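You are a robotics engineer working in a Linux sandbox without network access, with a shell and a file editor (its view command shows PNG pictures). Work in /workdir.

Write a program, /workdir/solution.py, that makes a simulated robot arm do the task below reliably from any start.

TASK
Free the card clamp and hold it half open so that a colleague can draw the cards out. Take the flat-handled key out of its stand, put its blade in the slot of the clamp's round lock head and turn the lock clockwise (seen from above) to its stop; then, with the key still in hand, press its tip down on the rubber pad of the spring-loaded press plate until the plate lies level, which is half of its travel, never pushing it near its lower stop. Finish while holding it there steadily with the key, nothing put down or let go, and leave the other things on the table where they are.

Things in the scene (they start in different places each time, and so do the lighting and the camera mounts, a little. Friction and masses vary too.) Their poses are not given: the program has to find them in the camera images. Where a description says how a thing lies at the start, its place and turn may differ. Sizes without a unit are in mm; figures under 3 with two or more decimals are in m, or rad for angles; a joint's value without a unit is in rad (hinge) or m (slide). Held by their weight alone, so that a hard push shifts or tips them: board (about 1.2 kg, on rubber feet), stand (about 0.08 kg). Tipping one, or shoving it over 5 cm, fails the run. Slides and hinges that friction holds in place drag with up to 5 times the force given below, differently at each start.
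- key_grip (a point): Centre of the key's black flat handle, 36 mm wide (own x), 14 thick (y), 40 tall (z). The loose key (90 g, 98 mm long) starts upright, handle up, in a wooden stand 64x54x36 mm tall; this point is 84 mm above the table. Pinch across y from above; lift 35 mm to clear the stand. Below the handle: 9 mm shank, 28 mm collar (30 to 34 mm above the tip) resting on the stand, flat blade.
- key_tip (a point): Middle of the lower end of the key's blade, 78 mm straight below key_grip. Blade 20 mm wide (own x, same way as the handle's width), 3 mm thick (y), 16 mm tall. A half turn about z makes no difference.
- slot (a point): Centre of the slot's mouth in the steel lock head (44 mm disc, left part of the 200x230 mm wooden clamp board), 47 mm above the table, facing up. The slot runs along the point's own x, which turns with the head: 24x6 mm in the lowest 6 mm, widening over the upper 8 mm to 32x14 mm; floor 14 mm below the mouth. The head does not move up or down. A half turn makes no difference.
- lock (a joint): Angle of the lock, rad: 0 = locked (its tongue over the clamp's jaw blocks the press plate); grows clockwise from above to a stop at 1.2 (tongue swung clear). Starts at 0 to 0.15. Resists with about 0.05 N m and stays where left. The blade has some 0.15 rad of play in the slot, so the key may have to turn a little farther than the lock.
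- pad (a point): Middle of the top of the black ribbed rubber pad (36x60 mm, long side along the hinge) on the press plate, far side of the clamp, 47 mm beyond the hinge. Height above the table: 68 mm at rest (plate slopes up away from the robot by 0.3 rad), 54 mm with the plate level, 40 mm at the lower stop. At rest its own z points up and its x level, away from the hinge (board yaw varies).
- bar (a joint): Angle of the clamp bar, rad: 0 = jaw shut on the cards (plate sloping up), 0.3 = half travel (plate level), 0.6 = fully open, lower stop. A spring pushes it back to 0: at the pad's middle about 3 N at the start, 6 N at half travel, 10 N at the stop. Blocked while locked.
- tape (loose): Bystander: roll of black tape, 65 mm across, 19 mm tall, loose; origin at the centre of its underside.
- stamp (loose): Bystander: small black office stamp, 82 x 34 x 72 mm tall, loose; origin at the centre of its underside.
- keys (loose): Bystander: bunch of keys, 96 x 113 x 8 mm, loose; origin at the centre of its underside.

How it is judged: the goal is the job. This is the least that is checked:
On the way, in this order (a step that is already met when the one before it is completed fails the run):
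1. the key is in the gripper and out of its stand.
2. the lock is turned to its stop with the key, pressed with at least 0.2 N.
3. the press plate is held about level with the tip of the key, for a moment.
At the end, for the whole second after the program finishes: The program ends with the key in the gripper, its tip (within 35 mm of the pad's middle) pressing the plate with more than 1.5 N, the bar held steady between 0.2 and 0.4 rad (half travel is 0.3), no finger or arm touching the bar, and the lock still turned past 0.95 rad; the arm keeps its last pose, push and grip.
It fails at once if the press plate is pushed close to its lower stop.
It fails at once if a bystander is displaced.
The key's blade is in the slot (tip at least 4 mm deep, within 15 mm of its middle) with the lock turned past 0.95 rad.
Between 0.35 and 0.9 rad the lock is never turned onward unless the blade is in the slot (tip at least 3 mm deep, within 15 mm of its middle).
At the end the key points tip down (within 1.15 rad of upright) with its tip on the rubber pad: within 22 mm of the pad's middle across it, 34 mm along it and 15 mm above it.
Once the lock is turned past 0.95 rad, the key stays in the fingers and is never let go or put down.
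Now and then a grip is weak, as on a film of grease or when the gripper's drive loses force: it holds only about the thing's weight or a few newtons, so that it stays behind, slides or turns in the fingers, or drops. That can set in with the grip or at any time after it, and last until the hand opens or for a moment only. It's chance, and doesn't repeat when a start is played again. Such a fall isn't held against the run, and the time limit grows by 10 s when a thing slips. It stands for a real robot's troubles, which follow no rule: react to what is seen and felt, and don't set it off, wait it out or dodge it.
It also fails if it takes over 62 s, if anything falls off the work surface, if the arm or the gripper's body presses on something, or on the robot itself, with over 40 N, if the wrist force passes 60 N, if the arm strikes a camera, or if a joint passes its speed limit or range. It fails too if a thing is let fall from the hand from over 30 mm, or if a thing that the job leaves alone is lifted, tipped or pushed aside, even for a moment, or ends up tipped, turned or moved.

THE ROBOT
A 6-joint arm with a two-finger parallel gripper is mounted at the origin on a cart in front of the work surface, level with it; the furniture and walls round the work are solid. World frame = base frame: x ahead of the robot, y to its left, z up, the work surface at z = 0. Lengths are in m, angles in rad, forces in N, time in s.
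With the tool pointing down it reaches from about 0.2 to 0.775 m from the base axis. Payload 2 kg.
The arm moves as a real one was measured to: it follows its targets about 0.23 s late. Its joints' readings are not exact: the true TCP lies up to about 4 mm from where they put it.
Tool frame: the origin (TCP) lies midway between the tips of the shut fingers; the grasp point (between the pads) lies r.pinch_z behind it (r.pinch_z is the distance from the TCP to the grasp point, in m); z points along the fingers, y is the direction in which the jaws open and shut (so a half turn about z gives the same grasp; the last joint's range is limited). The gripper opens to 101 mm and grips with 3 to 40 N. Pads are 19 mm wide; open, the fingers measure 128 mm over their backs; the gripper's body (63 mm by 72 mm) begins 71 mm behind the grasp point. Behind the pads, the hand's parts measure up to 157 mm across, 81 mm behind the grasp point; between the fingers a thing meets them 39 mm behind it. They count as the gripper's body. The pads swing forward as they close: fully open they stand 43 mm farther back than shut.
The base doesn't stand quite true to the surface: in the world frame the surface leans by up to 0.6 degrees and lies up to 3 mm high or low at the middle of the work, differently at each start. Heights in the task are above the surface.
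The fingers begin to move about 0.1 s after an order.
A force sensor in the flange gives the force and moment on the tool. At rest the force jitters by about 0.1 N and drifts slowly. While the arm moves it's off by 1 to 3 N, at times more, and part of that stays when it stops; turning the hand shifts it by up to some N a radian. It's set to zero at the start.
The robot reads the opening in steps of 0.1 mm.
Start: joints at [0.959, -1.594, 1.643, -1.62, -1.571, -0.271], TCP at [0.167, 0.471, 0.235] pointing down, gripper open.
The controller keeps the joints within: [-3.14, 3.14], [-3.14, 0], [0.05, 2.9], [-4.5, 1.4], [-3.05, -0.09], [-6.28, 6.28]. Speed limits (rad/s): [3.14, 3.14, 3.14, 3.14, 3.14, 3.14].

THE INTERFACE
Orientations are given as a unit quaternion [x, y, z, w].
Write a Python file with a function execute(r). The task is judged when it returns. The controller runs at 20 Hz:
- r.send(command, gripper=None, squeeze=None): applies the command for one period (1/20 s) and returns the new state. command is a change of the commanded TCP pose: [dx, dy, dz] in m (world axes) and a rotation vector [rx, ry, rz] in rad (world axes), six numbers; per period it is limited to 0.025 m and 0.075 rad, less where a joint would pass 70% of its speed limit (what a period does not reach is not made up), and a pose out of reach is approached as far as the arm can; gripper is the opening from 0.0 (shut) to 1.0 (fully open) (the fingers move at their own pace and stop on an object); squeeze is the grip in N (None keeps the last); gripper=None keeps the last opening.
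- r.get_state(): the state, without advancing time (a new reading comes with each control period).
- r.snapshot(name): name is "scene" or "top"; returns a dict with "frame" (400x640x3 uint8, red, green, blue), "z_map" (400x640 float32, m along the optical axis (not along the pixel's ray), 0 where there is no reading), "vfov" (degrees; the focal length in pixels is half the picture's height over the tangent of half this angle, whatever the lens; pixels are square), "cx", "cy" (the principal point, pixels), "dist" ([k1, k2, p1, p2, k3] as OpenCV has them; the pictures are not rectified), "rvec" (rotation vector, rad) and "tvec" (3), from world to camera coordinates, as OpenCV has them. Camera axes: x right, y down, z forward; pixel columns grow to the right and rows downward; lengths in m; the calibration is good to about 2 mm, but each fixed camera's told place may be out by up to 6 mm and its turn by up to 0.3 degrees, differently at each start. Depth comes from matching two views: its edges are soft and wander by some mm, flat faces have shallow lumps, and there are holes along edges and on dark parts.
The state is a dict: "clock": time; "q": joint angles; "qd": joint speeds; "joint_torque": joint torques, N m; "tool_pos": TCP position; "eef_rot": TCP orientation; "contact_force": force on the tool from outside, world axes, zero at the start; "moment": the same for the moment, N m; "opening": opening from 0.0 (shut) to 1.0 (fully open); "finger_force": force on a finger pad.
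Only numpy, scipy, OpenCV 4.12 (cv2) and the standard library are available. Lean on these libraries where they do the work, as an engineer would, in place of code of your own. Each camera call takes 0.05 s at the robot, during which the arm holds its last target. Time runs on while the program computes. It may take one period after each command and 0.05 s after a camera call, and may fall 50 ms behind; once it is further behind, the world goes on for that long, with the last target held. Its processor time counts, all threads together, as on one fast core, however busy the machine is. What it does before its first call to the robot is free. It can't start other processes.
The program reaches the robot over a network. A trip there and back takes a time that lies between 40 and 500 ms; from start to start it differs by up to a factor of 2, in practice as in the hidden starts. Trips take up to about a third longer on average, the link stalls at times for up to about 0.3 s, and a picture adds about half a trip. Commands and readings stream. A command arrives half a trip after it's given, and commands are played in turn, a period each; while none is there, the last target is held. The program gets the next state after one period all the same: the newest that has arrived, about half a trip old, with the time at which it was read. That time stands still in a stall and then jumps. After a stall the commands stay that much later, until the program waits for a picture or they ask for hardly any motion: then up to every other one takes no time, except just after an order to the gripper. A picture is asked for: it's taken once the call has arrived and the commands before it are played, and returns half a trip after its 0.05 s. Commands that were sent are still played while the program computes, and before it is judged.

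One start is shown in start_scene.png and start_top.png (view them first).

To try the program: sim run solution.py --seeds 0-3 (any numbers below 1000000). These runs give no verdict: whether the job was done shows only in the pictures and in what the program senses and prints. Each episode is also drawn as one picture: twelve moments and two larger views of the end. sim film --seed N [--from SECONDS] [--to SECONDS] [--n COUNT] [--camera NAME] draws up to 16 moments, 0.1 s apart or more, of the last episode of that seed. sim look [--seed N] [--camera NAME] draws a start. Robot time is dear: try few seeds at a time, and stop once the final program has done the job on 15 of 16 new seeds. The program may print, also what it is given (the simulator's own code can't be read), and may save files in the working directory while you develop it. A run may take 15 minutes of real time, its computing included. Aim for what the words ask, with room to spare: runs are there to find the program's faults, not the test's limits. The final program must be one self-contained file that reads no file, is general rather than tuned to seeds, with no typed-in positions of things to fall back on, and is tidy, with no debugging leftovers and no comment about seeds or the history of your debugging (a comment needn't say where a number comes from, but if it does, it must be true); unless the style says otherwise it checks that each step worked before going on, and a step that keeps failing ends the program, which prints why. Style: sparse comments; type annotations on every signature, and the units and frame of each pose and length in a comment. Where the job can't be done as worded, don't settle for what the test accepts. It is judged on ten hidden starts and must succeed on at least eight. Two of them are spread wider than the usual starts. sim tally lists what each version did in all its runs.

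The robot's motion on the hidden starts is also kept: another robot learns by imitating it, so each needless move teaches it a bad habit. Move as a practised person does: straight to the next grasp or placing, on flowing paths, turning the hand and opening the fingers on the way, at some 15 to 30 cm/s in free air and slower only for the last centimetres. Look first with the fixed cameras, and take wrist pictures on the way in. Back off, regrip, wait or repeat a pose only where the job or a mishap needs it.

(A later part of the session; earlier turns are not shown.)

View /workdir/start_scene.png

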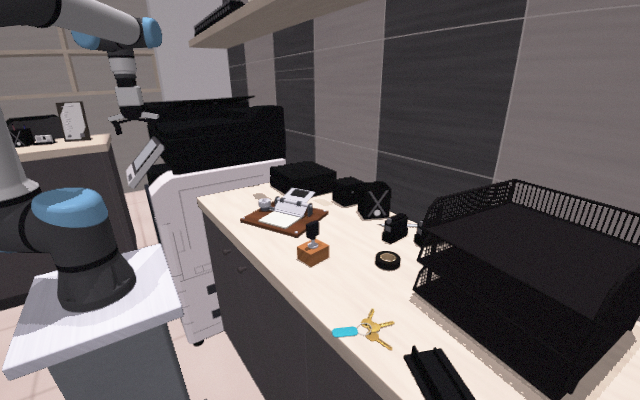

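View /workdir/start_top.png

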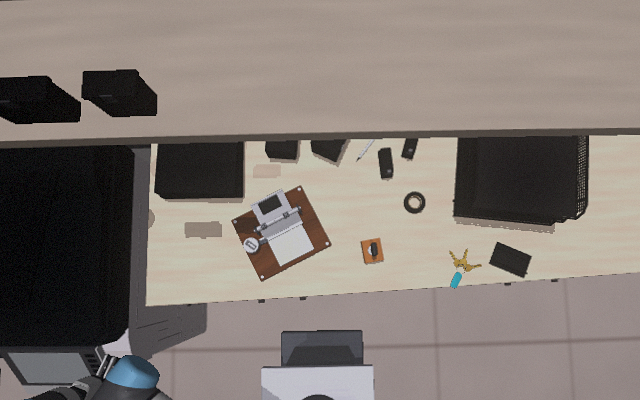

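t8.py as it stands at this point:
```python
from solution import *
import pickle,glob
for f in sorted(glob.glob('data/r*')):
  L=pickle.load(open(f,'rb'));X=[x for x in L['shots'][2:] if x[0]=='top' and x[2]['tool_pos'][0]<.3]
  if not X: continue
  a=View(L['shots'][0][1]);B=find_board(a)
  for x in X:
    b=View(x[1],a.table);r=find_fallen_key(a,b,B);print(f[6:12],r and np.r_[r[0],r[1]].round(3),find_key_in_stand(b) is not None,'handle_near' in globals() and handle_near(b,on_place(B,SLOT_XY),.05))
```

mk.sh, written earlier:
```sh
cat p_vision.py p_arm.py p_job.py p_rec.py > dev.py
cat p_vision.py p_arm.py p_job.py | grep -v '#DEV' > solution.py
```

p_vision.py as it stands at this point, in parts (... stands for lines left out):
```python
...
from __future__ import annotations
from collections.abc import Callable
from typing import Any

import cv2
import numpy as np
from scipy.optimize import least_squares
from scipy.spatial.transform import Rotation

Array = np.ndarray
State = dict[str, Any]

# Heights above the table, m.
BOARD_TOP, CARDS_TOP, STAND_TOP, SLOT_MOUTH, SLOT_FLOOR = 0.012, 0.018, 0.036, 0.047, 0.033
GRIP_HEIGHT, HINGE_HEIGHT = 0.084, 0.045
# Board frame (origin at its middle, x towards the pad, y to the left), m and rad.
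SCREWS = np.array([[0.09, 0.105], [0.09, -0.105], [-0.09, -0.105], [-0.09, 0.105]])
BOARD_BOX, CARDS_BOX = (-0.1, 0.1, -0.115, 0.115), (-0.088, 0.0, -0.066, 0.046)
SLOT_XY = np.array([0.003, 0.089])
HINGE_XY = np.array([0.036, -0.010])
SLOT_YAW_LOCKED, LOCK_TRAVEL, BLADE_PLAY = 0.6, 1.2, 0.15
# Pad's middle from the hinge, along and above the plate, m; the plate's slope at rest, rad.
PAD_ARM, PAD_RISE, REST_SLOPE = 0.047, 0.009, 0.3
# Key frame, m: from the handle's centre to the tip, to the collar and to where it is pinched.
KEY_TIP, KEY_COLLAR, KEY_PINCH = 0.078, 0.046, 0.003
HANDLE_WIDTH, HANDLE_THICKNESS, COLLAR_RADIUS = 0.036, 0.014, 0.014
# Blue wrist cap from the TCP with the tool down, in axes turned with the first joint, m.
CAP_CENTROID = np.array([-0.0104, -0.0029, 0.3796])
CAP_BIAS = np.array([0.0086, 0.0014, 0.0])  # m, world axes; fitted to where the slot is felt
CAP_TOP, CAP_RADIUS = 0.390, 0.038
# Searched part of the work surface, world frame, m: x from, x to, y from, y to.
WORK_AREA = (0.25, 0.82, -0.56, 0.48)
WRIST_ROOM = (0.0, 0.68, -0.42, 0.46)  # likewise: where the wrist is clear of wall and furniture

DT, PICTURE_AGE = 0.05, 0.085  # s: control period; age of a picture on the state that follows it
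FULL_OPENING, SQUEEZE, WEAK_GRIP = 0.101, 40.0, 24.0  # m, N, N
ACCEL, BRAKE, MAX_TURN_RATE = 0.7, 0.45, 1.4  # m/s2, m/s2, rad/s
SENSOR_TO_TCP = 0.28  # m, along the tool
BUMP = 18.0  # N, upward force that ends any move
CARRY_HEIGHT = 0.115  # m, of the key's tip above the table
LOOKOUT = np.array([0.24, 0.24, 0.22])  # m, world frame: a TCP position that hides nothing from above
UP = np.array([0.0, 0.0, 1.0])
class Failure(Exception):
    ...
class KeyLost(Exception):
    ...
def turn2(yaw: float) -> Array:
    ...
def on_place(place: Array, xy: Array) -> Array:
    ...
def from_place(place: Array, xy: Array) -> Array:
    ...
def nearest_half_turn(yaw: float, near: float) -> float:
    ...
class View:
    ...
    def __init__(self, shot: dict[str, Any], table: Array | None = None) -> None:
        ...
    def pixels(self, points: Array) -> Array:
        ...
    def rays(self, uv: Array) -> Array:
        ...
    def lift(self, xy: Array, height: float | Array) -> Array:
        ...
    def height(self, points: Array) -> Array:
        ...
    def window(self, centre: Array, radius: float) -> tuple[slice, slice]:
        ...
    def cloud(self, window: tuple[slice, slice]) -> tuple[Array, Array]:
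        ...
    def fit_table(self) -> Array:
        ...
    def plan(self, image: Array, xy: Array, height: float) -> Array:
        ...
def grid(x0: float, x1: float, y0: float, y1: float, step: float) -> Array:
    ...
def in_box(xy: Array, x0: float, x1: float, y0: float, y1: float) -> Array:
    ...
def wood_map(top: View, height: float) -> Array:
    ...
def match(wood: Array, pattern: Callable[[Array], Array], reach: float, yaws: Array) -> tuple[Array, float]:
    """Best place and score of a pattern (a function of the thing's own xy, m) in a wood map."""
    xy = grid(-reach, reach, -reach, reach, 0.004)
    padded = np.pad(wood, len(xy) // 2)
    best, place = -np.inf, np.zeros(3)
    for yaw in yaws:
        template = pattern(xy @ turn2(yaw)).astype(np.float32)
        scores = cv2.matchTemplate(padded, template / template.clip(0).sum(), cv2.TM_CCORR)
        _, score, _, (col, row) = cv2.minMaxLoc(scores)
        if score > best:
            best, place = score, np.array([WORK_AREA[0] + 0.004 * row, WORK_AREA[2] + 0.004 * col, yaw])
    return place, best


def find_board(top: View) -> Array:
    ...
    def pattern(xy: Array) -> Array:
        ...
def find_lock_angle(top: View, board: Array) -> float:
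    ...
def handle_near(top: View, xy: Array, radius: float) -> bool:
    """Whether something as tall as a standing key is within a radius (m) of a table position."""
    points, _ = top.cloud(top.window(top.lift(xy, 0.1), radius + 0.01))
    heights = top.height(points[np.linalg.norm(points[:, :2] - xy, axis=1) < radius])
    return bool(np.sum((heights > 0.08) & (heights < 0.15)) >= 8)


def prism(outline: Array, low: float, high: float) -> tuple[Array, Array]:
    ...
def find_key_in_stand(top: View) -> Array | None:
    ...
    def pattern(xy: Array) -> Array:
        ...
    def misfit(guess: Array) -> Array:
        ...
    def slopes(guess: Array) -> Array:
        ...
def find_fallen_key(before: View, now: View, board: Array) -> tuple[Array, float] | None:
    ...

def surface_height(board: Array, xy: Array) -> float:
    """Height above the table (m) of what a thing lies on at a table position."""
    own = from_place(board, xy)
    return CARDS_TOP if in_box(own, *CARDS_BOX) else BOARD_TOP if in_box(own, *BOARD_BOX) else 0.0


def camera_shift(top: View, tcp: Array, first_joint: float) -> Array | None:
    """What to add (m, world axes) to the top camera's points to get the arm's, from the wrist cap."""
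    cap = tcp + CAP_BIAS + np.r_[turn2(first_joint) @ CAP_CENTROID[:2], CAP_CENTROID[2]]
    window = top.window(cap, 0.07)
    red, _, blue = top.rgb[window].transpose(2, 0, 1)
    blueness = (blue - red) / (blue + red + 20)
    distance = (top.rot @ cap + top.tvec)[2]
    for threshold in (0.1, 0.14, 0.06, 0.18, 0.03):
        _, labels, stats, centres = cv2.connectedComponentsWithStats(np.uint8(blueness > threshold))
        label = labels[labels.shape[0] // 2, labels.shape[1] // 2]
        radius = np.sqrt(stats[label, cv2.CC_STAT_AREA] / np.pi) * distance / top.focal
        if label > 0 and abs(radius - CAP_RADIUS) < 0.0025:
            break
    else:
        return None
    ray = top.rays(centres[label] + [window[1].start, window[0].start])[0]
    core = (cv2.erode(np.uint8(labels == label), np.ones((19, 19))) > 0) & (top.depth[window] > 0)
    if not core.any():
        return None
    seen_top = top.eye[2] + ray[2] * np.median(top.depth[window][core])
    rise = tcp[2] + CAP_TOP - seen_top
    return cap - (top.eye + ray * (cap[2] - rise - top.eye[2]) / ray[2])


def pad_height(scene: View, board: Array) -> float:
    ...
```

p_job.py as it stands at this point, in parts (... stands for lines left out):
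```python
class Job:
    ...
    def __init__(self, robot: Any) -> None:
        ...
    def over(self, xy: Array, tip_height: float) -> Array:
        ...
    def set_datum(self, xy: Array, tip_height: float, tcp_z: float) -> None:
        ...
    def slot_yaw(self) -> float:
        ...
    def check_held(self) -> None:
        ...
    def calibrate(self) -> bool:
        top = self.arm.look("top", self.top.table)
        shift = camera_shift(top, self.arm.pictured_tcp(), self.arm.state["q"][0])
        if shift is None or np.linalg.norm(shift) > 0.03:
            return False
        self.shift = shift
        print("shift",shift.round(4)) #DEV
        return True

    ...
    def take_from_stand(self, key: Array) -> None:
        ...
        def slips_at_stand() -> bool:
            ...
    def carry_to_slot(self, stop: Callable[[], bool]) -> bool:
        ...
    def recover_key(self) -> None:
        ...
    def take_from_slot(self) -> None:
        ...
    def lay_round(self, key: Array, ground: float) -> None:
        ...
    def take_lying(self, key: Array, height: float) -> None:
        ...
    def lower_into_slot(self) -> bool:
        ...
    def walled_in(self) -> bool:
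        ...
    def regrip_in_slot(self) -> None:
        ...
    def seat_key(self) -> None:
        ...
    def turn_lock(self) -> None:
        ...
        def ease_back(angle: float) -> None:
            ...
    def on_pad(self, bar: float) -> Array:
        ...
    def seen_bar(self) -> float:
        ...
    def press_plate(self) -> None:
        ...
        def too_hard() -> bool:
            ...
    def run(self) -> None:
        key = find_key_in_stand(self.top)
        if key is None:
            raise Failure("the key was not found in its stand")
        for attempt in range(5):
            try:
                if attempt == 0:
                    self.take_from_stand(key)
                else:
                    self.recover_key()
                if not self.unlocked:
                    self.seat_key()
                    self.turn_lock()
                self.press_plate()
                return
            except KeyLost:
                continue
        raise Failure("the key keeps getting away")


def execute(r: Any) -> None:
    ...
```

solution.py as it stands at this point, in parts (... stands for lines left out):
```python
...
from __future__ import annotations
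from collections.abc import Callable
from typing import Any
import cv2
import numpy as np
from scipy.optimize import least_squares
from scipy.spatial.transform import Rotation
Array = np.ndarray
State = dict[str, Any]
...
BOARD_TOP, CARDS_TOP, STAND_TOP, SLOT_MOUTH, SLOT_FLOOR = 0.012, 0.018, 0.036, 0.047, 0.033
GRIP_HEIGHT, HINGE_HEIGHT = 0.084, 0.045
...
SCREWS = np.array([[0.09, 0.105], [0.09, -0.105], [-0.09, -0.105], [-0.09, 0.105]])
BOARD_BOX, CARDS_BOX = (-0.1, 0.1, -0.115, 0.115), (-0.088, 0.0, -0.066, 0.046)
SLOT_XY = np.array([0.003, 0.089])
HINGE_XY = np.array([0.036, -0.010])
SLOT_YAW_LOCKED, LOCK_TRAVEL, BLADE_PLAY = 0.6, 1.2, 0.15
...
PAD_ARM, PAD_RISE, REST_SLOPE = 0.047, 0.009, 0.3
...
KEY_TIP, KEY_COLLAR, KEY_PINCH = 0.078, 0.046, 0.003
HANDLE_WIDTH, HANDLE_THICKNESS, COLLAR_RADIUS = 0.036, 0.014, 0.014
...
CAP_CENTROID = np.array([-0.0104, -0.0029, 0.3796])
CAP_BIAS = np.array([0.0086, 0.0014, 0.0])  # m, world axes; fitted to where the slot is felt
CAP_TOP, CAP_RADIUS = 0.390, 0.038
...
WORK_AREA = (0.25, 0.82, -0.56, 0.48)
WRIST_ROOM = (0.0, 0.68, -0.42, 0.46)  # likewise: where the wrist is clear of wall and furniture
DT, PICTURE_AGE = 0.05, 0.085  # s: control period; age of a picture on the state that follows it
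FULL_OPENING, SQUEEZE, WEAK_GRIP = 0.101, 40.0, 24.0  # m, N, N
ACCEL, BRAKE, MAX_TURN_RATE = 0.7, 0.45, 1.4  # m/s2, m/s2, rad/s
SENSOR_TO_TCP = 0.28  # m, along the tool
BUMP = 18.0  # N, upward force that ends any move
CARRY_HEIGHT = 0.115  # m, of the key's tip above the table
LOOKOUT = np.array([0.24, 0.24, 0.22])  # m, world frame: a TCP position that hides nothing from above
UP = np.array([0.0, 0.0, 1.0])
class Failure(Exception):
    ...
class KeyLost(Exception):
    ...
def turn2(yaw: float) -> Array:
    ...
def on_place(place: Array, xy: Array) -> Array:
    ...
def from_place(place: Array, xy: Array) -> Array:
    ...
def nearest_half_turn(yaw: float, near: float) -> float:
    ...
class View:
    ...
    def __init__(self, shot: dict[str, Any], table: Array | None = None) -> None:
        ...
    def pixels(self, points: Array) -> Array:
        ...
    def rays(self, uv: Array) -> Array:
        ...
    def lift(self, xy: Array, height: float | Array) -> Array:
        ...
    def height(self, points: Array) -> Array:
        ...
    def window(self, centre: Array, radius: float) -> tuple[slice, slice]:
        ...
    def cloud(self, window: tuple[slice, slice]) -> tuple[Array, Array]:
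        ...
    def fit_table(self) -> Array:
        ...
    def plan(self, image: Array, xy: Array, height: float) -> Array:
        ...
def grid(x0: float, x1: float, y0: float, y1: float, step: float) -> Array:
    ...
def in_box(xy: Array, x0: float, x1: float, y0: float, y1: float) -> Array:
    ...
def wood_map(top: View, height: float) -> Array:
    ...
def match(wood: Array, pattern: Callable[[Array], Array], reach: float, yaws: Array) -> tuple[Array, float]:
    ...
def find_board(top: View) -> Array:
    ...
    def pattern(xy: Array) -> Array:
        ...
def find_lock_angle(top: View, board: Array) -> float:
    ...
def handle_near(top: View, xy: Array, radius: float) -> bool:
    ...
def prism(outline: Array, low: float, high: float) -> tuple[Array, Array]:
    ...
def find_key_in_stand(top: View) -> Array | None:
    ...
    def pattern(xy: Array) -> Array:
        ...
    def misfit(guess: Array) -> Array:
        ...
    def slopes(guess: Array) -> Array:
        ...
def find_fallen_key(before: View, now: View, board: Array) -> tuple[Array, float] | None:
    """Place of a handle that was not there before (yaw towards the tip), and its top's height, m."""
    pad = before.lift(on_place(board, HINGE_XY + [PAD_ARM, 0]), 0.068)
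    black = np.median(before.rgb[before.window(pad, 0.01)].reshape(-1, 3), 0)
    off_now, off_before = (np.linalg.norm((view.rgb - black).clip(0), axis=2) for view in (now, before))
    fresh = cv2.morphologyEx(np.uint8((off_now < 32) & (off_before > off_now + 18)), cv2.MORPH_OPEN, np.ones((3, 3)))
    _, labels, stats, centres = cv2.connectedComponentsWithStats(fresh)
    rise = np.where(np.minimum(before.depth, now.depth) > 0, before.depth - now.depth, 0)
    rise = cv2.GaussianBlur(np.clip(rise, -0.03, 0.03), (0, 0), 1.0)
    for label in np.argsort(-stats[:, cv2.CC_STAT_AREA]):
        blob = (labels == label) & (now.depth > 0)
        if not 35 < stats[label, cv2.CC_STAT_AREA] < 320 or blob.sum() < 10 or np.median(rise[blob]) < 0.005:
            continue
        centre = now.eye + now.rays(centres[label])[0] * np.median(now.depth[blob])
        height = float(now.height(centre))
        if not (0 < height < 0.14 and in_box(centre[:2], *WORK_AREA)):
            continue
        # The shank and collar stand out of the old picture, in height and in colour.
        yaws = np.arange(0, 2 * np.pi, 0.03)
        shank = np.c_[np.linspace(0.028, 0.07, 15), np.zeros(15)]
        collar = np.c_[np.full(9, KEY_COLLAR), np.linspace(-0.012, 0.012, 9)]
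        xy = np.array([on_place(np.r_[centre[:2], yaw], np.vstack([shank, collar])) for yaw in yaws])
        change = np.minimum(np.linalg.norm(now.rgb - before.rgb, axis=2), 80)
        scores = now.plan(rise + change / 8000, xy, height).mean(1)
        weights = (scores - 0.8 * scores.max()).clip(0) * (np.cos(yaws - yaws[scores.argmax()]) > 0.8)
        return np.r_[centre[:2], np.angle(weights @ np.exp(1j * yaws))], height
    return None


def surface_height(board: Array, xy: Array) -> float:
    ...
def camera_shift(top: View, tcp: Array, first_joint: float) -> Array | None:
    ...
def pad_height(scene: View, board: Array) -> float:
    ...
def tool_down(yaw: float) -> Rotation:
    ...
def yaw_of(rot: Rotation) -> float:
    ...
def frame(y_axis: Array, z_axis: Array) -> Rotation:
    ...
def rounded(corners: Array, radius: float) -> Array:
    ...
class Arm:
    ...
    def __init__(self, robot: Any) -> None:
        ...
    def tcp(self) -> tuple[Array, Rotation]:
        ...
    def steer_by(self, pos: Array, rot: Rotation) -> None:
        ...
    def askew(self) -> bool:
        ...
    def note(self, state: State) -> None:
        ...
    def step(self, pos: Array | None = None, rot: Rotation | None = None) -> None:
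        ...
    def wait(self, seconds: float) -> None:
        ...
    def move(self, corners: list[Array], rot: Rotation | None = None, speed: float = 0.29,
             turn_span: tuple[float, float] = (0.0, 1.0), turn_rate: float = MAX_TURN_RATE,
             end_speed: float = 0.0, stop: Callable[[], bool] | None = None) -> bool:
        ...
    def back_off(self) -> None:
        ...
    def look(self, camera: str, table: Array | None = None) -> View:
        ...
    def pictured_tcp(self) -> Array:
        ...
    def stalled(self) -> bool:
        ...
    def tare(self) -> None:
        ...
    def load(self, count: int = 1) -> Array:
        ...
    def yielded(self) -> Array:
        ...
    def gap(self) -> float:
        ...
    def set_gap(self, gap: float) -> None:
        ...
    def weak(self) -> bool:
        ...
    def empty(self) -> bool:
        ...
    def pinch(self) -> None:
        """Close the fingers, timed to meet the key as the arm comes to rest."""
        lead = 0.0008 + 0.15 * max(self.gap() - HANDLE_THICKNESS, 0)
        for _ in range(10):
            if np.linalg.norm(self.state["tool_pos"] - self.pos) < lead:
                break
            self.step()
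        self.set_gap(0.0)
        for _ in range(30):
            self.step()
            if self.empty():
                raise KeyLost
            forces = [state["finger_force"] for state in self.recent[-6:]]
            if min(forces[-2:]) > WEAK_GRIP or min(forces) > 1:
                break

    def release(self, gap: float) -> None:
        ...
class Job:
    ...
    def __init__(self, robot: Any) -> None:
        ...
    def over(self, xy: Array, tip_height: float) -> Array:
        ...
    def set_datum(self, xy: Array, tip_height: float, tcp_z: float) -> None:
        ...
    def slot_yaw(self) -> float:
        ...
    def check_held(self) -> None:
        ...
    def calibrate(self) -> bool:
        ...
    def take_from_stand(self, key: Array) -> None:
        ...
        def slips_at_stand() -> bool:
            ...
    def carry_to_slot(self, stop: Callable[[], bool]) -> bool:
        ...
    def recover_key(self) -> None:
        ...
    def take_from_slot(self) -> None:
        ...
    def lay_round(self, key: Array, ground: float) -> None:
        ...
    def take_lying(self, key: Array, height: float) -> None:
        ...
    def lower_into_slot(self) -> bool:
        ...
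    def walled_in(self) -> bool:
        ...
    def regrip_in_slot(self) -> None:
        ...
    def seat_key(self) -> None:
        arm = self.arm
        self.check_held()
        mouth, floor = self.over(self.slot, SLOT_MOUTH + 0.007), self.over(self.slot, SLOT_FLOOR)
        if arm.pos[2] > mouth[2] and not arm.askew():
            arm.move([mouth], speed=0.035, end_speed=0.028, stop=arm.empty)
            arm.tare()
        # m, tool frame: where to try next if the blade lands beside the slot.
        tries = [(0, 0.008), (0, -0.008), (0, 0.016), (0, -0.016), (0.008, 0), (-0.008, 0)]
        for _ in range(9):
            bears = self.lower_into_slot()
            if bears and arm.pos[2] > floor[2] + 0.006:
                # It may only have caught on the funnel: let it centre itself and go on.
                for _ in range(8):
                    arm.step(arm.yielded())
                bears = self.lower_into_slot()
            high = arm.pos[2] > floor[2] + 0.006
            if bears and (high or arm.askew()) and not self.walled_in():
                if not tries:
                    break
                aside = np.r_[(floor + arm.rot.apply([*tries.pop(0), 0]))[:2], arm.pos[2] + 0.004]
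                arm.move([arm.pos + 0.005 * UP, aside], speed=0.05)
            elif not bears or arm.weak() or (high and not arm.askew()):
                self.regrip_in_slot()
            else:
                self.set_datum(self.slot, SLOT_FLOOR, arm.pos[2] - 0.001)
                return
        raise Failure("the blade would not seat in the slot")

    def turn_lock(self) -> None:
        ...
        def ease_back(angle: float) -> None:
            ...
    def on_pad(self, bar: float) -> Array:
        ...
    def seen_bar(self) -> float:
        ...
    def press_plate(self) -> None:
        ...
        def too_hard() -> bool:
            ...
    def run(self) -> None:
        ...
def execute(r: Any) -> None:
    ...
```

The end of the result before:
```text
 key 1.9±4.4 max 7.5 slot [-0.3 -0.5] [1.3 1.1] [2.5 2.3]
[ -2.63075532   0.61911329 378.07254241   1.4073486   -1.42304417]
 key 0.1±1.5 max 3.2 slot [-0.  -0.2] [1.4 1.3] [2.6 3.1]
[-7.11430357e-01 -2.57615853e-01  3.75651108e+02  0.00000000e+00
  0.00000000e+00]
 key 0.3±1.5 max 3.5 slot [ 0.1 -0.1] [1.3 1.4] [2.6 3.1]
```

```bash
cd /workdir; python3 - <<'E'
def rep(s,a,b):
    assert s.count(a)==1,(s.count(a),a);return s.replace(a,b)
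s=open('p_vision.py').read()
a=s.index("# Blue wrist cap");b=s.index("# Searched part")
s=s[:a]+'''# Blue wrist cap, on the tool's axis, m: its outline's middle and its top above the TCP; its radius.
CAP_MIDDLE, CAP_TOP, CAP_RADIUS = 0.376, 0.390, 0.038
'''+s[b:]
s=rep(s,", first_joint: float)",")")
s=rep(s,"tcp + CAP_BIAS + np.r_[turn2(first_joint) @ CAP_CENTROID[:2], CAP_CENTROID[2]]","tcp + CAP_MIDDLE * UP")
a=s.index('    points, _ = top.cloud(top.window(top.lift(xy, 0.1)');b=s.index("\n\ndef prism")
s=s[:a]+'''    window = top.window(top.lift(xy, 0.1), radius)
    heights = top.height(top.cloud(window)[0])
    # The black handle often gives no depth at all.
    holes = (top.depth[window] == 0) & (top.rgb[window][..., 0] < 0.45 * np.median(top.rgb[..., 0]))
    if DBG is not None: DBG.append(int(np.sum((heights > 0.08) & (heights < 0.15)) + holes.sum())) #DEV
    return bool(np.sum((heights > 0.08) & (heights < 0.15)) + holes.sum() >= 25)
'''+s[b:]
s=rep(s,"    return place, best\n","    if DBG is not None: DBG.append(round(best,2)) #DEV\n    return place, best\n")
s=rep(s,"Array = np.ndarray\n","Array = np.ndarray\nDBG=None #DEV\n")
open('p_vision.py','w').write(s)
s=open('p_job.py').read()
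s=rep(s,', self.arm.state["q"][0])',')')
s=rep(s,'''        key = find_key_in_stand(self.top)
''','''        key = find_key_in_stand(self.top)
        if key is None:
            key = find_key_in_stand(self.arm.look("top", self.top.table))
''')
open('p_job.py','w').write(s)
E
sh mk.sh; cat > t13.py <<'E'
import p_vision as V,pickle,glob,numpy as np
from p_vision import *
A=[]
shots=[pickle.load(open(f,'rb'))['top1'] for f in glob.glob('data/g*')]
for f in sorted(glob.glob('data/r*')):
  L=pickle.load(open(f,'rb'));shots.append(L['shots'][0][1]);a=View(shots[-1])
  for x in L['shots'][2:]:
    if x[0]=='top' and x[2]['tool_pos'][0]<.3:
      B=find_board(a);V.DBG=[];b=View(x[1],a.table);k=find_key_in_stand(b);h=handle_near(b,on_place(B,SLOT_XY),.045);print(f[6:12],V.DBG,k is not None,h,end=' | ')
for s in shots:
  a=View(s);V.DBG=[];B=find_board(a);k=find_key_in_stand(a);handle_near(a,on_place(B,SLOT_XY),.045);A.append(V.DBG)
print('\n',np.sort(A,0)[[0,1,2,3,-2,-1]])
E
python3 t13.py
```

```text
152961 [0.88, 0, 57] False True | 152977 [0.82, 0, 13] False False | 152991 [0.86, 1, 2] False False | 153100 [0.86, 0, 0] False False | 155893 [0.82, 0, 0] False False | 156121 [0.82, 0, 6] False False | 156155 [0.87, 0, 1] False False | 156156 [0.88, 0, 30] False True | 156360 [0.86, 0, 0] False False | 156570 [0.85, 0, 4] False False | 157786 [0.85, 0, 8] False False | 158008 [0.89, 0, 8] False False | 158113 [0.88, 0, 1] False False | 158113 [0.84, 0, 3] False False | 158213 [0.81, 0, 1] False False | 158213 [0.86, 0, 0] False False | 158468 [0.85, 0, 2] False False | 159887 [0.89, 0, 137] False True | 159979 [0.75, 60, 6] True False | 159995 [0.9, 0, 120] False True | 160140 [0.92, 0, 103] False True | 160259 [0.71, 57, 6] True False | 160334 [0.66, 53, 0] True False | 160413 [0.82, 0, 1] False False | 
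 [[ 0.71  0.58 41.    0.  ]
 [ 0.71  0.62 42.    0.  ]
 [ 0.71  0.63 49.    0.  ]
 [ 0.71  0.63 49.    0.  ]
 [ 0.8   0.76 78.   13.  ]
 [ 0.8   0.8  91.   34.  ]]
```

```bash
cd /workdir; python3 - <<'E'
s=open('p_vision.py').read()
s=s.replace('''    holes = (top.depth[window] == 0) & (top.rgb[window][..., 0] < 0.45 * np.median(top.rgb[..., 0]))
''','''    red, _, blue = top.rgb[window].transpose(2, 0, 1)
    holes = (top.depth[window] == 0) & (red < 0.45 * np.median(top.rgb[..., 0])) & (red < blue + 12)
''')
open('p_vision.py','w').write(s)
E
sh mk.sh; python3 t13.py
```

```text
152961 [0.88, 0, 3] False False | 152977 [0.82, 0, 11] False False | 152991 [0.86, 0, 1] False False | 153100 [0.86, 0, 0] False False | 155893 [0.82, 0, 0] False False | 156121 [0.82, 0, 1] False False | 156155 [0.87, 0, 0] False False | 156156 [0.88, 0, 0] False False | 156360 [0.86, 0, 0] False False | 156570 [0.85, 0, 3] False False | 157786 [0.85, 0, 3] False False | 158008 [0.89, 0, 8] False False | 158113 [0.88, 0, 0] False False | 158113 [0.84, 0, 1] False False | 158213 [0.81, 0, 0] False False | 158213 [0.86, 0, 0] False False | 158468 [0.85, 0, 1] False False | 159887 [0.89, 0, 129] False True | 159979 [0.75, 60, 4] True False | 159995 [0.9, 0, 111] False True | 160140 [0.92, 0, 93] False True | 160259 [0.71, 51, 3] True False | 160334 [0.66, 53, 0] True False | 160413 [0.82, 0, 1] False False | 
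 [[ 0.71  0.58 41.    0.  ]
 [ 0.71  0.62 42.    0.  ]
 [ 0.71  0.63 47.    0.  ]
 [ 0.71  0.63 47.    0.  ]
 [ 0.8   0.76 73.   10.  ]
 [ 0.8   0.8  75.   34.  ]]
```

```bash
cd /workdir; (cat dev.py; echo "_PICK=lambda n:[('lift',24,'drop'),('lift',21,'drop'),('lift',26,'drop'),('out',0,'stay')][n%4]") > inj.py; sim run inj.py --seeds 40-43 | grep -vE "drawn|shift|printed|data/"; sim run solution.py --seeds 1012 | grep -vE "printed|drawn"
```

```text
seed 40: ran (34.18 s, 0.21 s of it while the program computed)
  peaks (forces smoothed over 0.04 s; joint_speed as a share of its limit): {'wrist_N': 35.5, 'joint_speed': 0.34}
    inject ('lift', 26, 'drop')
    the key is not in hand: looking for it
    fallen (array([ 0.50220606,  0.04798414, -2.00775357]), 0.0340211357528476)
    pinched 0.05614417658730159 [-7.5  5.6 30.3] [ 0.0006 -0.0004  0.0026]
    seat False [ 0.  -0.   8.4] [-0.1  0.7 -0.1  0. ]
    the key slips: gripping it again in the slot
    seat True [-0.   0.  -0.1] [-2.2 -1.1 10.1  0.5]
    turn False 0.156 1.49 [-1.11  1.73  5.23  1.24] 0.0 [-3.4  1.7  2.5]
    the lock is turned fully, though no stop was felt
    felt 5.9
    bar 0.303 [-2.2  0.5  4.4 -0.2] 5.2 0.0353 39
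    done: the bar is held at 0.30 rad with 4.4 N
    ff [(5.4, 27), (5.5, 35), (7.0, 0), (15.0, 35), (22.7, 0), (23.5, 39)] [('down', 4.1), ('lift', 5.5), ('lying', 10.1), ('raise', 14.9), ('insert', 18.8), ('turn', 25.4), ('out', 28.7), ('press', 31.1)]
seed 41: ran (11.17 s, 0.11 s of it while the program computed)
  peaks (forces smoothed over 0.04 s; joint_speed as a share of its limit): {'wrist_N': 5.54, 'joint_speed': 0.28}
    inject ('lift', 26, 'drop')
    the key is not in hand: looking for it
    stopped: the key was dropped and cannot be seen
    ff [(5.2, 12), (5.3, 35), (6.9, 0)] [('down', 3.9), ('lift', 5.4)]
seed 42: ran (33.53 s, 0.23 s of it while the program computed)
  peaks (forces smoothed over 0.04 s; joint_speed as a share of its limit): {'wrist_N': 21.87, 'joint_speed': 0.42}
    inject ('lift', 26, 'drop')
    the key is not in hand: looking for it
    fallen (array([0.55351311, 0.25852964, 1.7361413 ]), 0.028304487015734407)
    pinched 0.012903551587301587 [-0.5  1.7  4.2] [0.0001 0.     0.0002]
    seat True [  0.9   0.3 -16.1] [-0.3  0.5  7.3  0.1]
    turn False 0.163 0.08 [-0.5   0.36  2.09  0.  ] 0.0 [ 2.8 -1.   1.8]
    the lock is turned fully, though no stop was felt
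    bar 0.116 [-1.3  0.4  6.5 -0.3] 0.0 0.0129 36
    stopped: the press plate is still blocked
    ff [(5.1, 35), (6.7, 0), (14.8, 35)] [('down', 3.8), ('lift', 5.2), ('lying', 9.6), ('raise', 14.9), ('insert', 20.8), ('turn', 24.3), ('out', 27.5), ('press', 29.8)]
seed 43: ran (24.04 s, 0.15 s of it while the program computed)
  peaks (forces smoothed over 0.04 s; joint_speed as a share of its limit): {'wrist_N': 13.19, 'joint_speed': 0.38}
    inject ('out', 0, 'stay')
    seat True [-0. -0.  1.] [-1.7  0.1  8.9 -0. ]
    turn True 0.096 0.15 [-0.49 -0.59  3.63  0.29] 0.0 [ 0.2 -0.5  1.1]
    the lock is at its stop
    the key is not in hand: looking for it
    felt 1.8
    bar 0.28 [-1.2  0.5  5.6 -0. ] 1.1 0.0132 39
    done: the bar is held at 0.28 rad with 5.6 N
    ff [(5.4, 38), (13.2, 0), (19.0, 38)] [('down', 4.1), ('lift', 5.5), ('insert', 7.9), ('turn', 9.8), ('out', 11.9), ('out', 19.1), ('press', 20.8)]
4 run
seed 1012: ran (18.3 s, 0.1 s of it while the program computed)
  peaks (forces smoothed over 0.04 s; joint_speed as a share of its limit): {'wrist_N': 17.48, 'joint_speed': 0.37}
    the grip is weak: gripping again at the stand
    the lock is at its stop
    done: the bar is held at 0.29 rad with 5.7 N
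1 run
```

```bash
cd /workdir; python3 - <<'E'
import pickle,glob,cv2,numpy as np
for f in sorted(glob.glob('data/r*'))[-4:]:
  L=pickle.load(open(f,'rb'))
  if len(L['marks'])==2: cv2.imwrite('pics/a.png',cv2.resize(L['shots'][-1][1]['frame'][100:400,100:540,::-1],None,fx=3,fy=3,interpolation=cv2.INTER_CUBIC));print(f)
E
```

View /workdir/pics/a.png

```text
data/r16512571154.pkl
```

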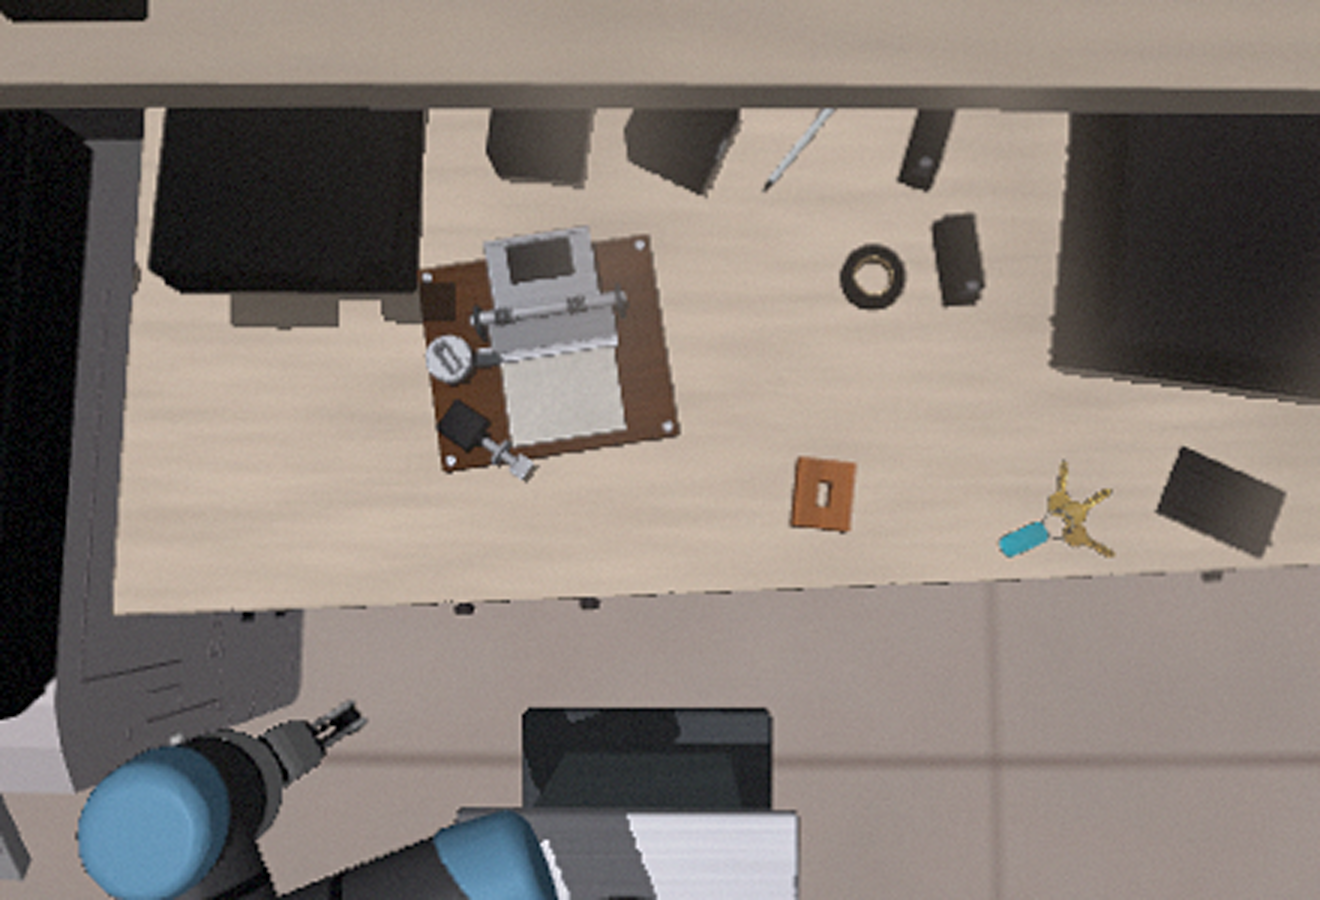

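```bash
cd /workdir; python3 t8.py > o1; python3 - <<'E'
def rep(s,a,b):
    assert s.count(a)==1,(s.count(a),a);return s.replace(a,b)
s=open('p_vision.py').read()
a=s.index("    off_now, off_before =");b=s.index("    _, labels, stats, centres = cv2.connectedComponentsWithStats(fresh)")
s=s[:a]+'''    dark = np.linalg.norm((now.rgb - black).clip(0), axis=2) < 32
    darkened = before.rgb[..., 0] > now.rgb[..., 0] + 18
    fresh = cv2.morphologyEx(np.uint8(dark & darkened), cv2.MORPH_OPEN, np.ones((3, 3)))
'''+s[b:]
open('p_vision.py','w').write(s)
s=open('p_arm.py').read()
s=rep(s,"if min(forces[-2:]) > WEAK_GRIP or min(forces) > 1:","if self.gap() < HANDLE_WIDTH + 0.005 and (min(forces[-2:]) > WEAK_GRIP or min(forces) > 1):")
open('p_arm.py','w').write(s)
s=open('p_job.py').read()
s=rep(s,"            if bears and (high or arm.askew()) and not self.walled_in():","            on_rim = arm.askew() and arm.pos[2] > floor[2] + 0.012\n            if bears and (on_rim or (high or arm.askew()) and not self.walled_in()):")
open('p_job.py','w').write(s)
E
sh mk.sh; python3 t8.py > o2; paste o1 o2 | cut -c1-130; awk 'length>120' solution.py; grep -nE "DBG|mark\(" solution.py; sim run solution.py --seeds 2000-2007 | grep -vE "printed|drawn"
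```

```text
152961 [ 0.482 -0.021 -1.827  0.029] False False	152961 [ 0.482 -0.021 -1.827  0.029] False False
152977 [0.557 0.017 2.433 0.031] False False	152977 [0.557 0.017 2.433 0.031] False False
152991 [0.505 0.    2.072 0.031] False False	152991 [0.505 0.    2.072 0.031] False False
153100 [ 0.523 -0.025 -2.941  0.03 ] False False	153100 [ 0.523 -0.025 -2.941  0.03 ] False False
155893 [ 0.592 -0.051  3.08   0.018] False False	155893 [ 0.592 -0.051  3.08   0.018] False False
156121 [0.515 0.059 1.643 0.031] False False	156121 [0.515 0.059 1.643 0.031] False False
156155 [ 0.508 -0.022  0.726  0.031] False False	156155 [ 0.508 -0.022  0.726  0.031] False False
156156 [ 0.447 -0.071 -0.879  0.014] False False	156156 [ 0.447 -0.071 -0.879  0.014] False False
156360 [ 0.444  0.188 -1.502  0.03 ] False False	156360 [ 0.444  0.188 -1.502  0.03 ] False False
156570 [ 0.549 -0.008 -2.673  0.037] False False	156570 [ 0.547 -0.009 -2.676  0.037] False False
157786 [0.529 0.119 1.512 0.045] False False	157786 [0.529 0.119 1.512 0.045] False False
158008 [ 0.419  0.141 -0.772  0.031] False False	158008 [ 0.419  0.141 -0.772  0.031] False False
158113 [ 0.521 -0.003  2.302  0.033] False False	158113 [ 0.521 -0.003  2.302  0.033] False False
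158113 [0.487 0.009 0.618 0.032] False False	158113 [0.487 0.009 0.625 0.032] False False
158213 [ 0.534 -0.005 -2.208  0.033] False False	158213 [ 0.534 -0.005 -2.2    0.033] False False
158213 [ 0.482 -0.072  0.752  0.032] False False	158213 [ 0.482 -0.072  0.752  0.032] False False
158468 [ 0.464  0.002 -1.658  0.025] False False	158468 [ 0.464  0.002 -1.658  0.025] False False
159887 [ 0.609  0.112 -2.572  0.111] False True	159887 [ 0.609  0.112 -2.572  0.111] False True
159979 None True False	159979 None True False
159995 [ 0.598  0.051 -2.68   0.105] False True	159995 [ 0.598  0.051 -2.68   0.105] False True
160140 None False True	160140 None False True
160259 None True False	160259 None True False
160334 None True False	160334 None True False
160413 [ 0.483 -0.019  1.817  0.033] False False	160413 [ 0.483 -0.019  1.817  0.033] False False
165125 None False False	165125 [ 0.504  0.16  -2.171  0.026] False False
165306 [ 0.524  0.066 -2.871  0.103] False True	165306 [ 0.524  0.066 -2.871  0.103] False True
165337 [0.554 0.259 1.736 0.028] False False	165337 [0.554 0.259 1.736 0.028] False False
165400 [ 0.502  0.048 -2.008  0.034] False False	165400 [ 0.502  0.048 -2.008  0.034] False False
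seed 2000: ran (17.0 s, 0.14 s of it while the program computed)
  peaks (forces smoothed over 0.04 s; joint_speed as a share of its limit): {'wrist_N': 15.83, 'joint_speed': 0.35}
    the lock is at its stop
    done: the bar is held at 0.26 rad with 6.0 N
seed 2001: ran (16.78 s, 0.16 s of it while the program computed)
  peaks (forces smoothed over 0.04 s; joint_speed as a share of its limit): {'wrist_N': 17.09, 'joint_speed': 0.35}
    the lock is at its stop
    done: the bar is held at 0.30 rad with 5.8 N
seed 2002: ran (16.71 s, 0.08 s of it while the program computed)
  peaks (forces smoothed over 0.04 s; joint_speed as a share of its limit): {'wrist_N': 11.81, 'joint_speed': 0.35}
    the lock is at its stop
    done: the bar is held at 0.29 rad with 6.0 N
seed 2003: ran (17.96 s, 0.08 s of it while the program computed)
  peaks (forces smoothed over 0.04 s; joint_speed as a share of its limit): {'wrist_N': 13.94, 'joint_speed': 0.35}
    the lock is at its stop
    done: the bar is held at 0.29 rad with 4.9 N
seed 2004: ran (16.37 s, 0.15 s of it while the program computed)
  peaks (forces smoothed over 0.04 s; joint_speed as a share of its limit): {'wrist_N': 13.22, 'joint_speed': 0.35}
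    the lock is at its stop
    done: the bar is held at 0.28 rad with 5.7 N
seed 2005: ran (16.44 s, 0.15 s of it while the program computed)
  peaks (forces smoothed over 0.04 s; joint_speed as a share of its limit): {'wrist_N': 15.57, 'joint_speed': 0.35}
    the lock is at its stop
    done: the bar is held at 0.27 rad with 6.4 N
seed 2006: ran (16.83 s, 0.11 s of it while the program computed)
  peaks (forces smoothed over 0.04 s; joint_speed as a share of its limit): {'wrist_N': 17.76, 'joint_speed': 0.36}
    the lock is at its stop
    done: the bar is held at 0.28 rad with 5.1 N
seed 2007: ran (17.0 s, 0.15 s of it while the program computed)
  peaks (forces smoothed over 0.04 s; joint_speed as a share of its limit): {'wrist_N': 16.18, 'joint_speed': 0.36}
    the lock is at its stop
    done: the bar is held at 0.29 rad with 6.2 N
8 run
```

```bash
cd /workdir; sim run solution.py --seeds 2008-2015 | grep -vE "printed"; sim tally | tail -3; python3 - <<'E'
import ast,glob,cv2,numpy as np
t=ast.parse(open('solution.py').read())
print([f.name for f in ast.walk(t) if isinstance(f,ast.FunctionDef) and (f.returns is None or any(a.annotation is None and a.arg!='self' for a in f.args.args))])
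I=[cv2.imread(glob.glob('pics/film_*_%d.png'%s)[0])[675+160:675+340,600+170:600+410] for s in range(2000,2016)]
cv2.imwrite('pics/a.png',cv2.resize(np.vstack([np.hstack(I[i:i+4]) for i in range(0,16,4)]),None,fx=1.9,fy=1.9,interpolation=cv2.INTER_CUBIC))
E
```

View /workdir/pics/a.png

```text
seed 2008: ran (15.82 s, 0.12 s of it while the program computed)
  peaks (forces smoothed over 0.04 s; joint_speed as a share of its limit): {'wrist_N': 11.91, 'joint_speed': 0.45}
    the lock is at its stop
    done: the bar is held at 0.30 rad with 6.4 N
seed 2009: ran (18.17 s, 0.12 s of it while the program computed)
  peaks (forces smoothed over 0.04 s; joint_speed as a share of its limit): {'wrist_N': 15.0, 'joint_speed': 0.35}
    the grip is weak: gripping again at the stand
    the lock is at its stop
    done: the bar is held at 0.30 rad with 5.9 N
seed 2010: ran (18.66 s, 0.12 s of it while the program computed)
  peaks (forces smoothed over 0.04 s; joint_speed as a share of its limit): {'wrist_N': 14.96, 'joint_speed': 0.35}
    the grip is weak: gripping again at the stand
    the lock is at its stop
    done: the bar is held at 0.28 rad with 7.1 N
seed 2011: ran (17.44 s, 0.16 s of it while the program computed)
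  peaks (forces smoothed over 0.04 s; joint_speed as a share of its limit): {'wrist_N': 14.43, 'joint_speed': 0.35}
    the lock is at its stop
    done: the bar is held at 0.27 rad with 6.3 N
seed 2012: ran (16.48 s, 0.17 s of it while the program computed)
  peaks (forces smoothed over 0.04 s; joint_speed as a share of its limit): {'wrist_N': 12.17, 'joint_speed': 0.35}
    the lock is at its stop
    done: the bar is held at 0.33 rad with 6.8 N
seed 2013: ran (17.27 s, 0.1 s of it while the program computed)
  peaks (forces smoothed over 0.04 s; joint_speed as a share of its limit): {'wrist_N': 15.42, 'joint_speed': 0.35}
    the grip is weak: gripping again at the stand
    the lock is at its stop
    done: the bar is held at 0.28 rad with 5.5 N
seed 2014: ran (16.21 s, 0.12 s of it while the program computed)
  peaks (forces smoothed over 0.04 s; joint_speed as a share of its limit): {'wrist_N': 15.77, 'joint_speed': 0.35}
    the lock is at its stop
    done: the bar is held at 0.27 rad with 5.9 N
seed 2015: ran (16.92 s, 0.2 s of it while the program computed)
  peaks (forces smoothed over 0.04 s; joint_speed as a share of its limit): {'wrist_N': 13.96, 'joint_speed': 0.38}
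    the lock is at its stop
    done: the bar is held at 0.30 rad with 5.2 N
seed 2008 drawn, picture: /workdir/pics/film_115_2008.png
seed 2009 drawn, picture: /workdir/pics/film_115_2009.png
seed 2010 drawn, picture: /workdir/pics/film_115_2010.png
seed 2011 drawn, picture: /workdir/pics/film_115_2011.png
seed 2012 drawn, picture: /workdir/pics/film_115_2012.png
seed 2013 drawn, picture: /workdir/pics/film_115_2013.png
seed 2014 drawn, picture: /workdir/pics/film_115_2014.png
seed 2015 drawn, picture: /workdir/pics/film_115_2015.png
8 run
version 14, inj.py: 4 runs, on seeds 40-43; peak wrist force 36 N, highest fall 115 mm, largest shift of a thing to be left alone 2 mm
version 15, solution.py: 1 runs, on seeds 1012; peak wrist force 18 N, highest fall 0 mm, largest shift of a thing to be left alone 2 mm
version 16, solution.py as it stands: 16 runs, on seeds 2000-2015; peak wrist force 18 N, highest fall 0 mm, largest shift of a thing to be left alone 1 mm
[]
```

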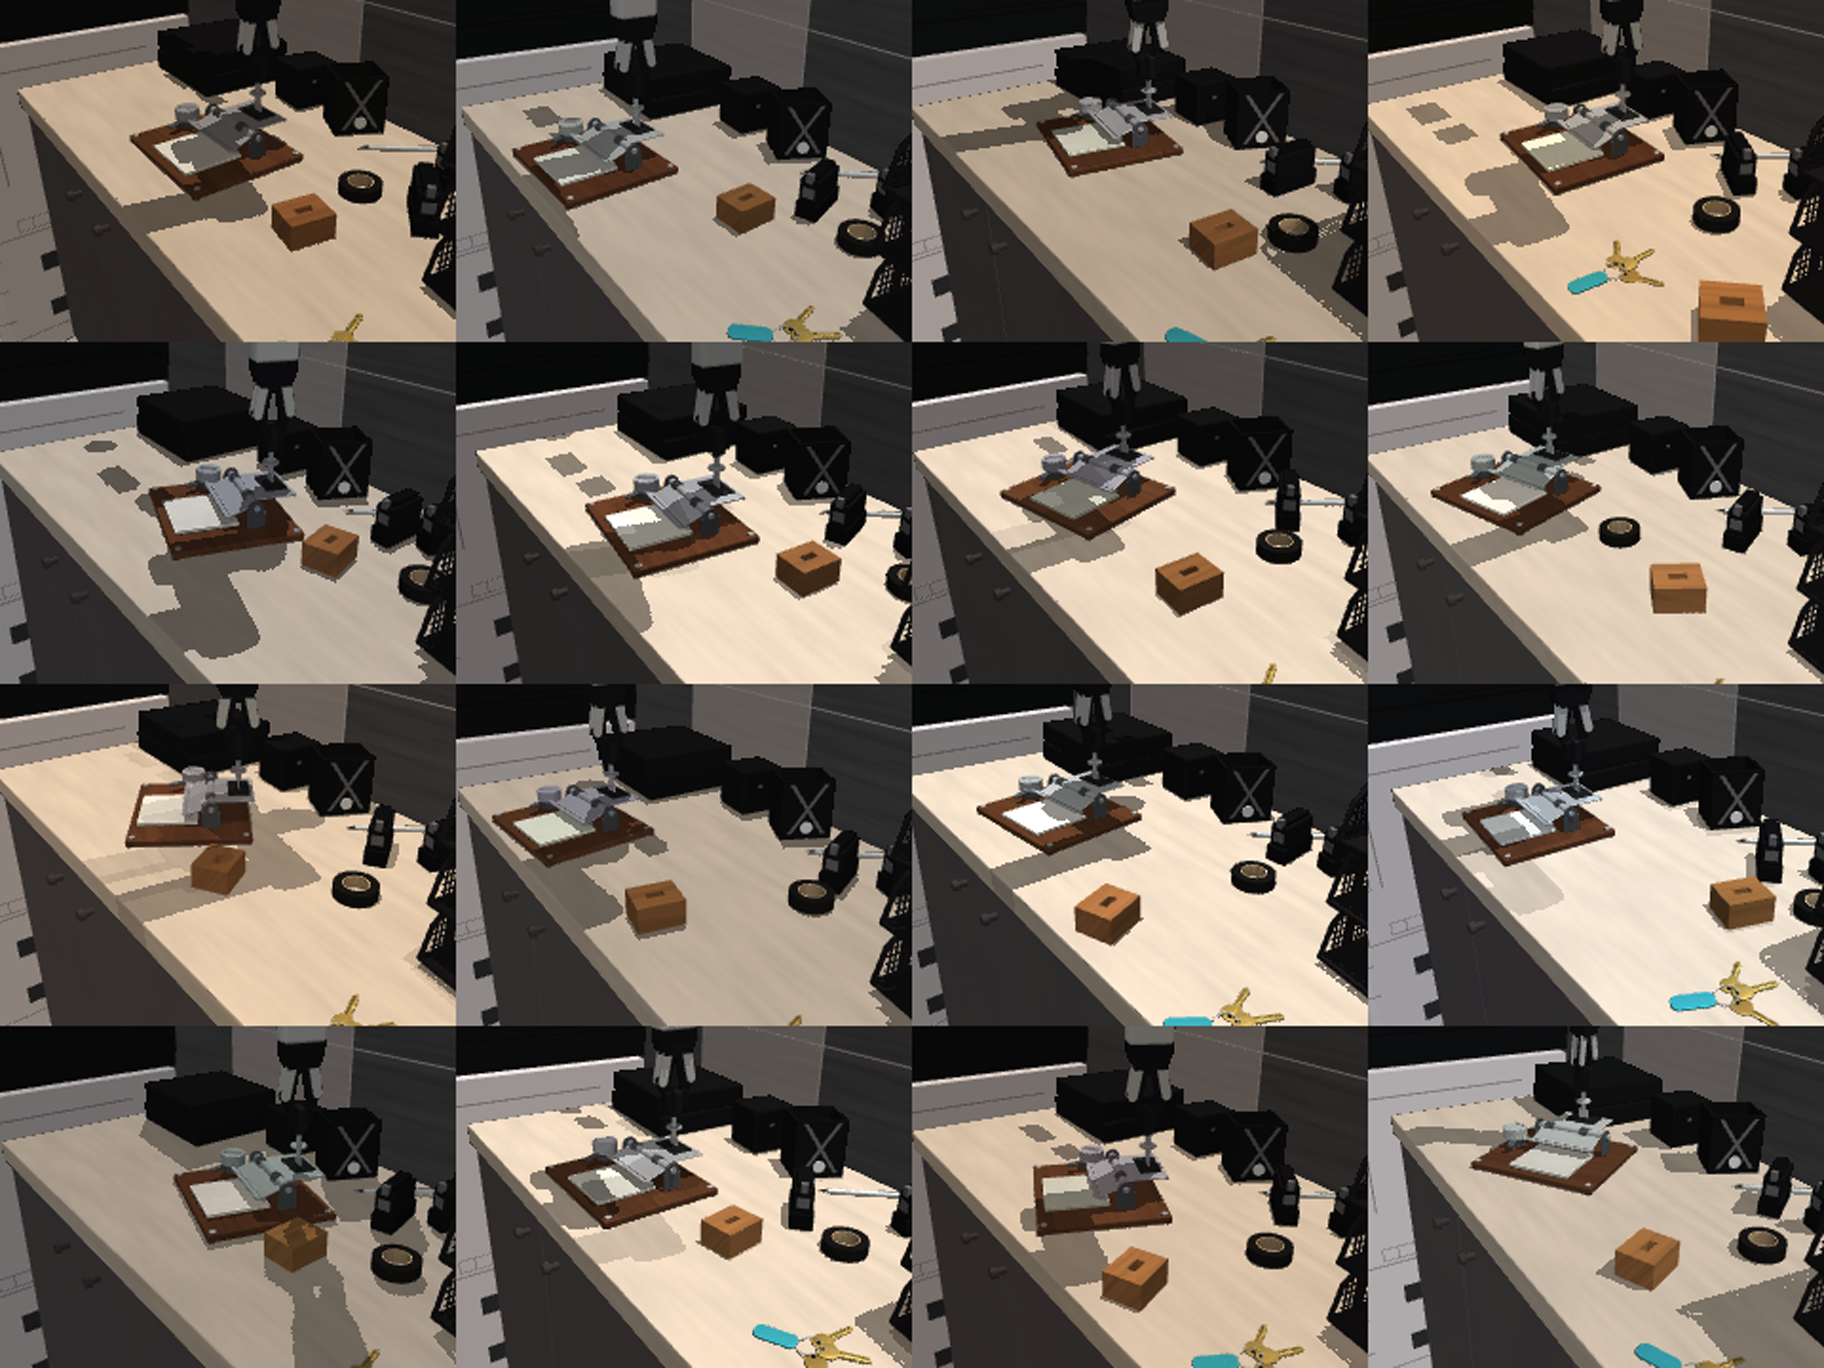

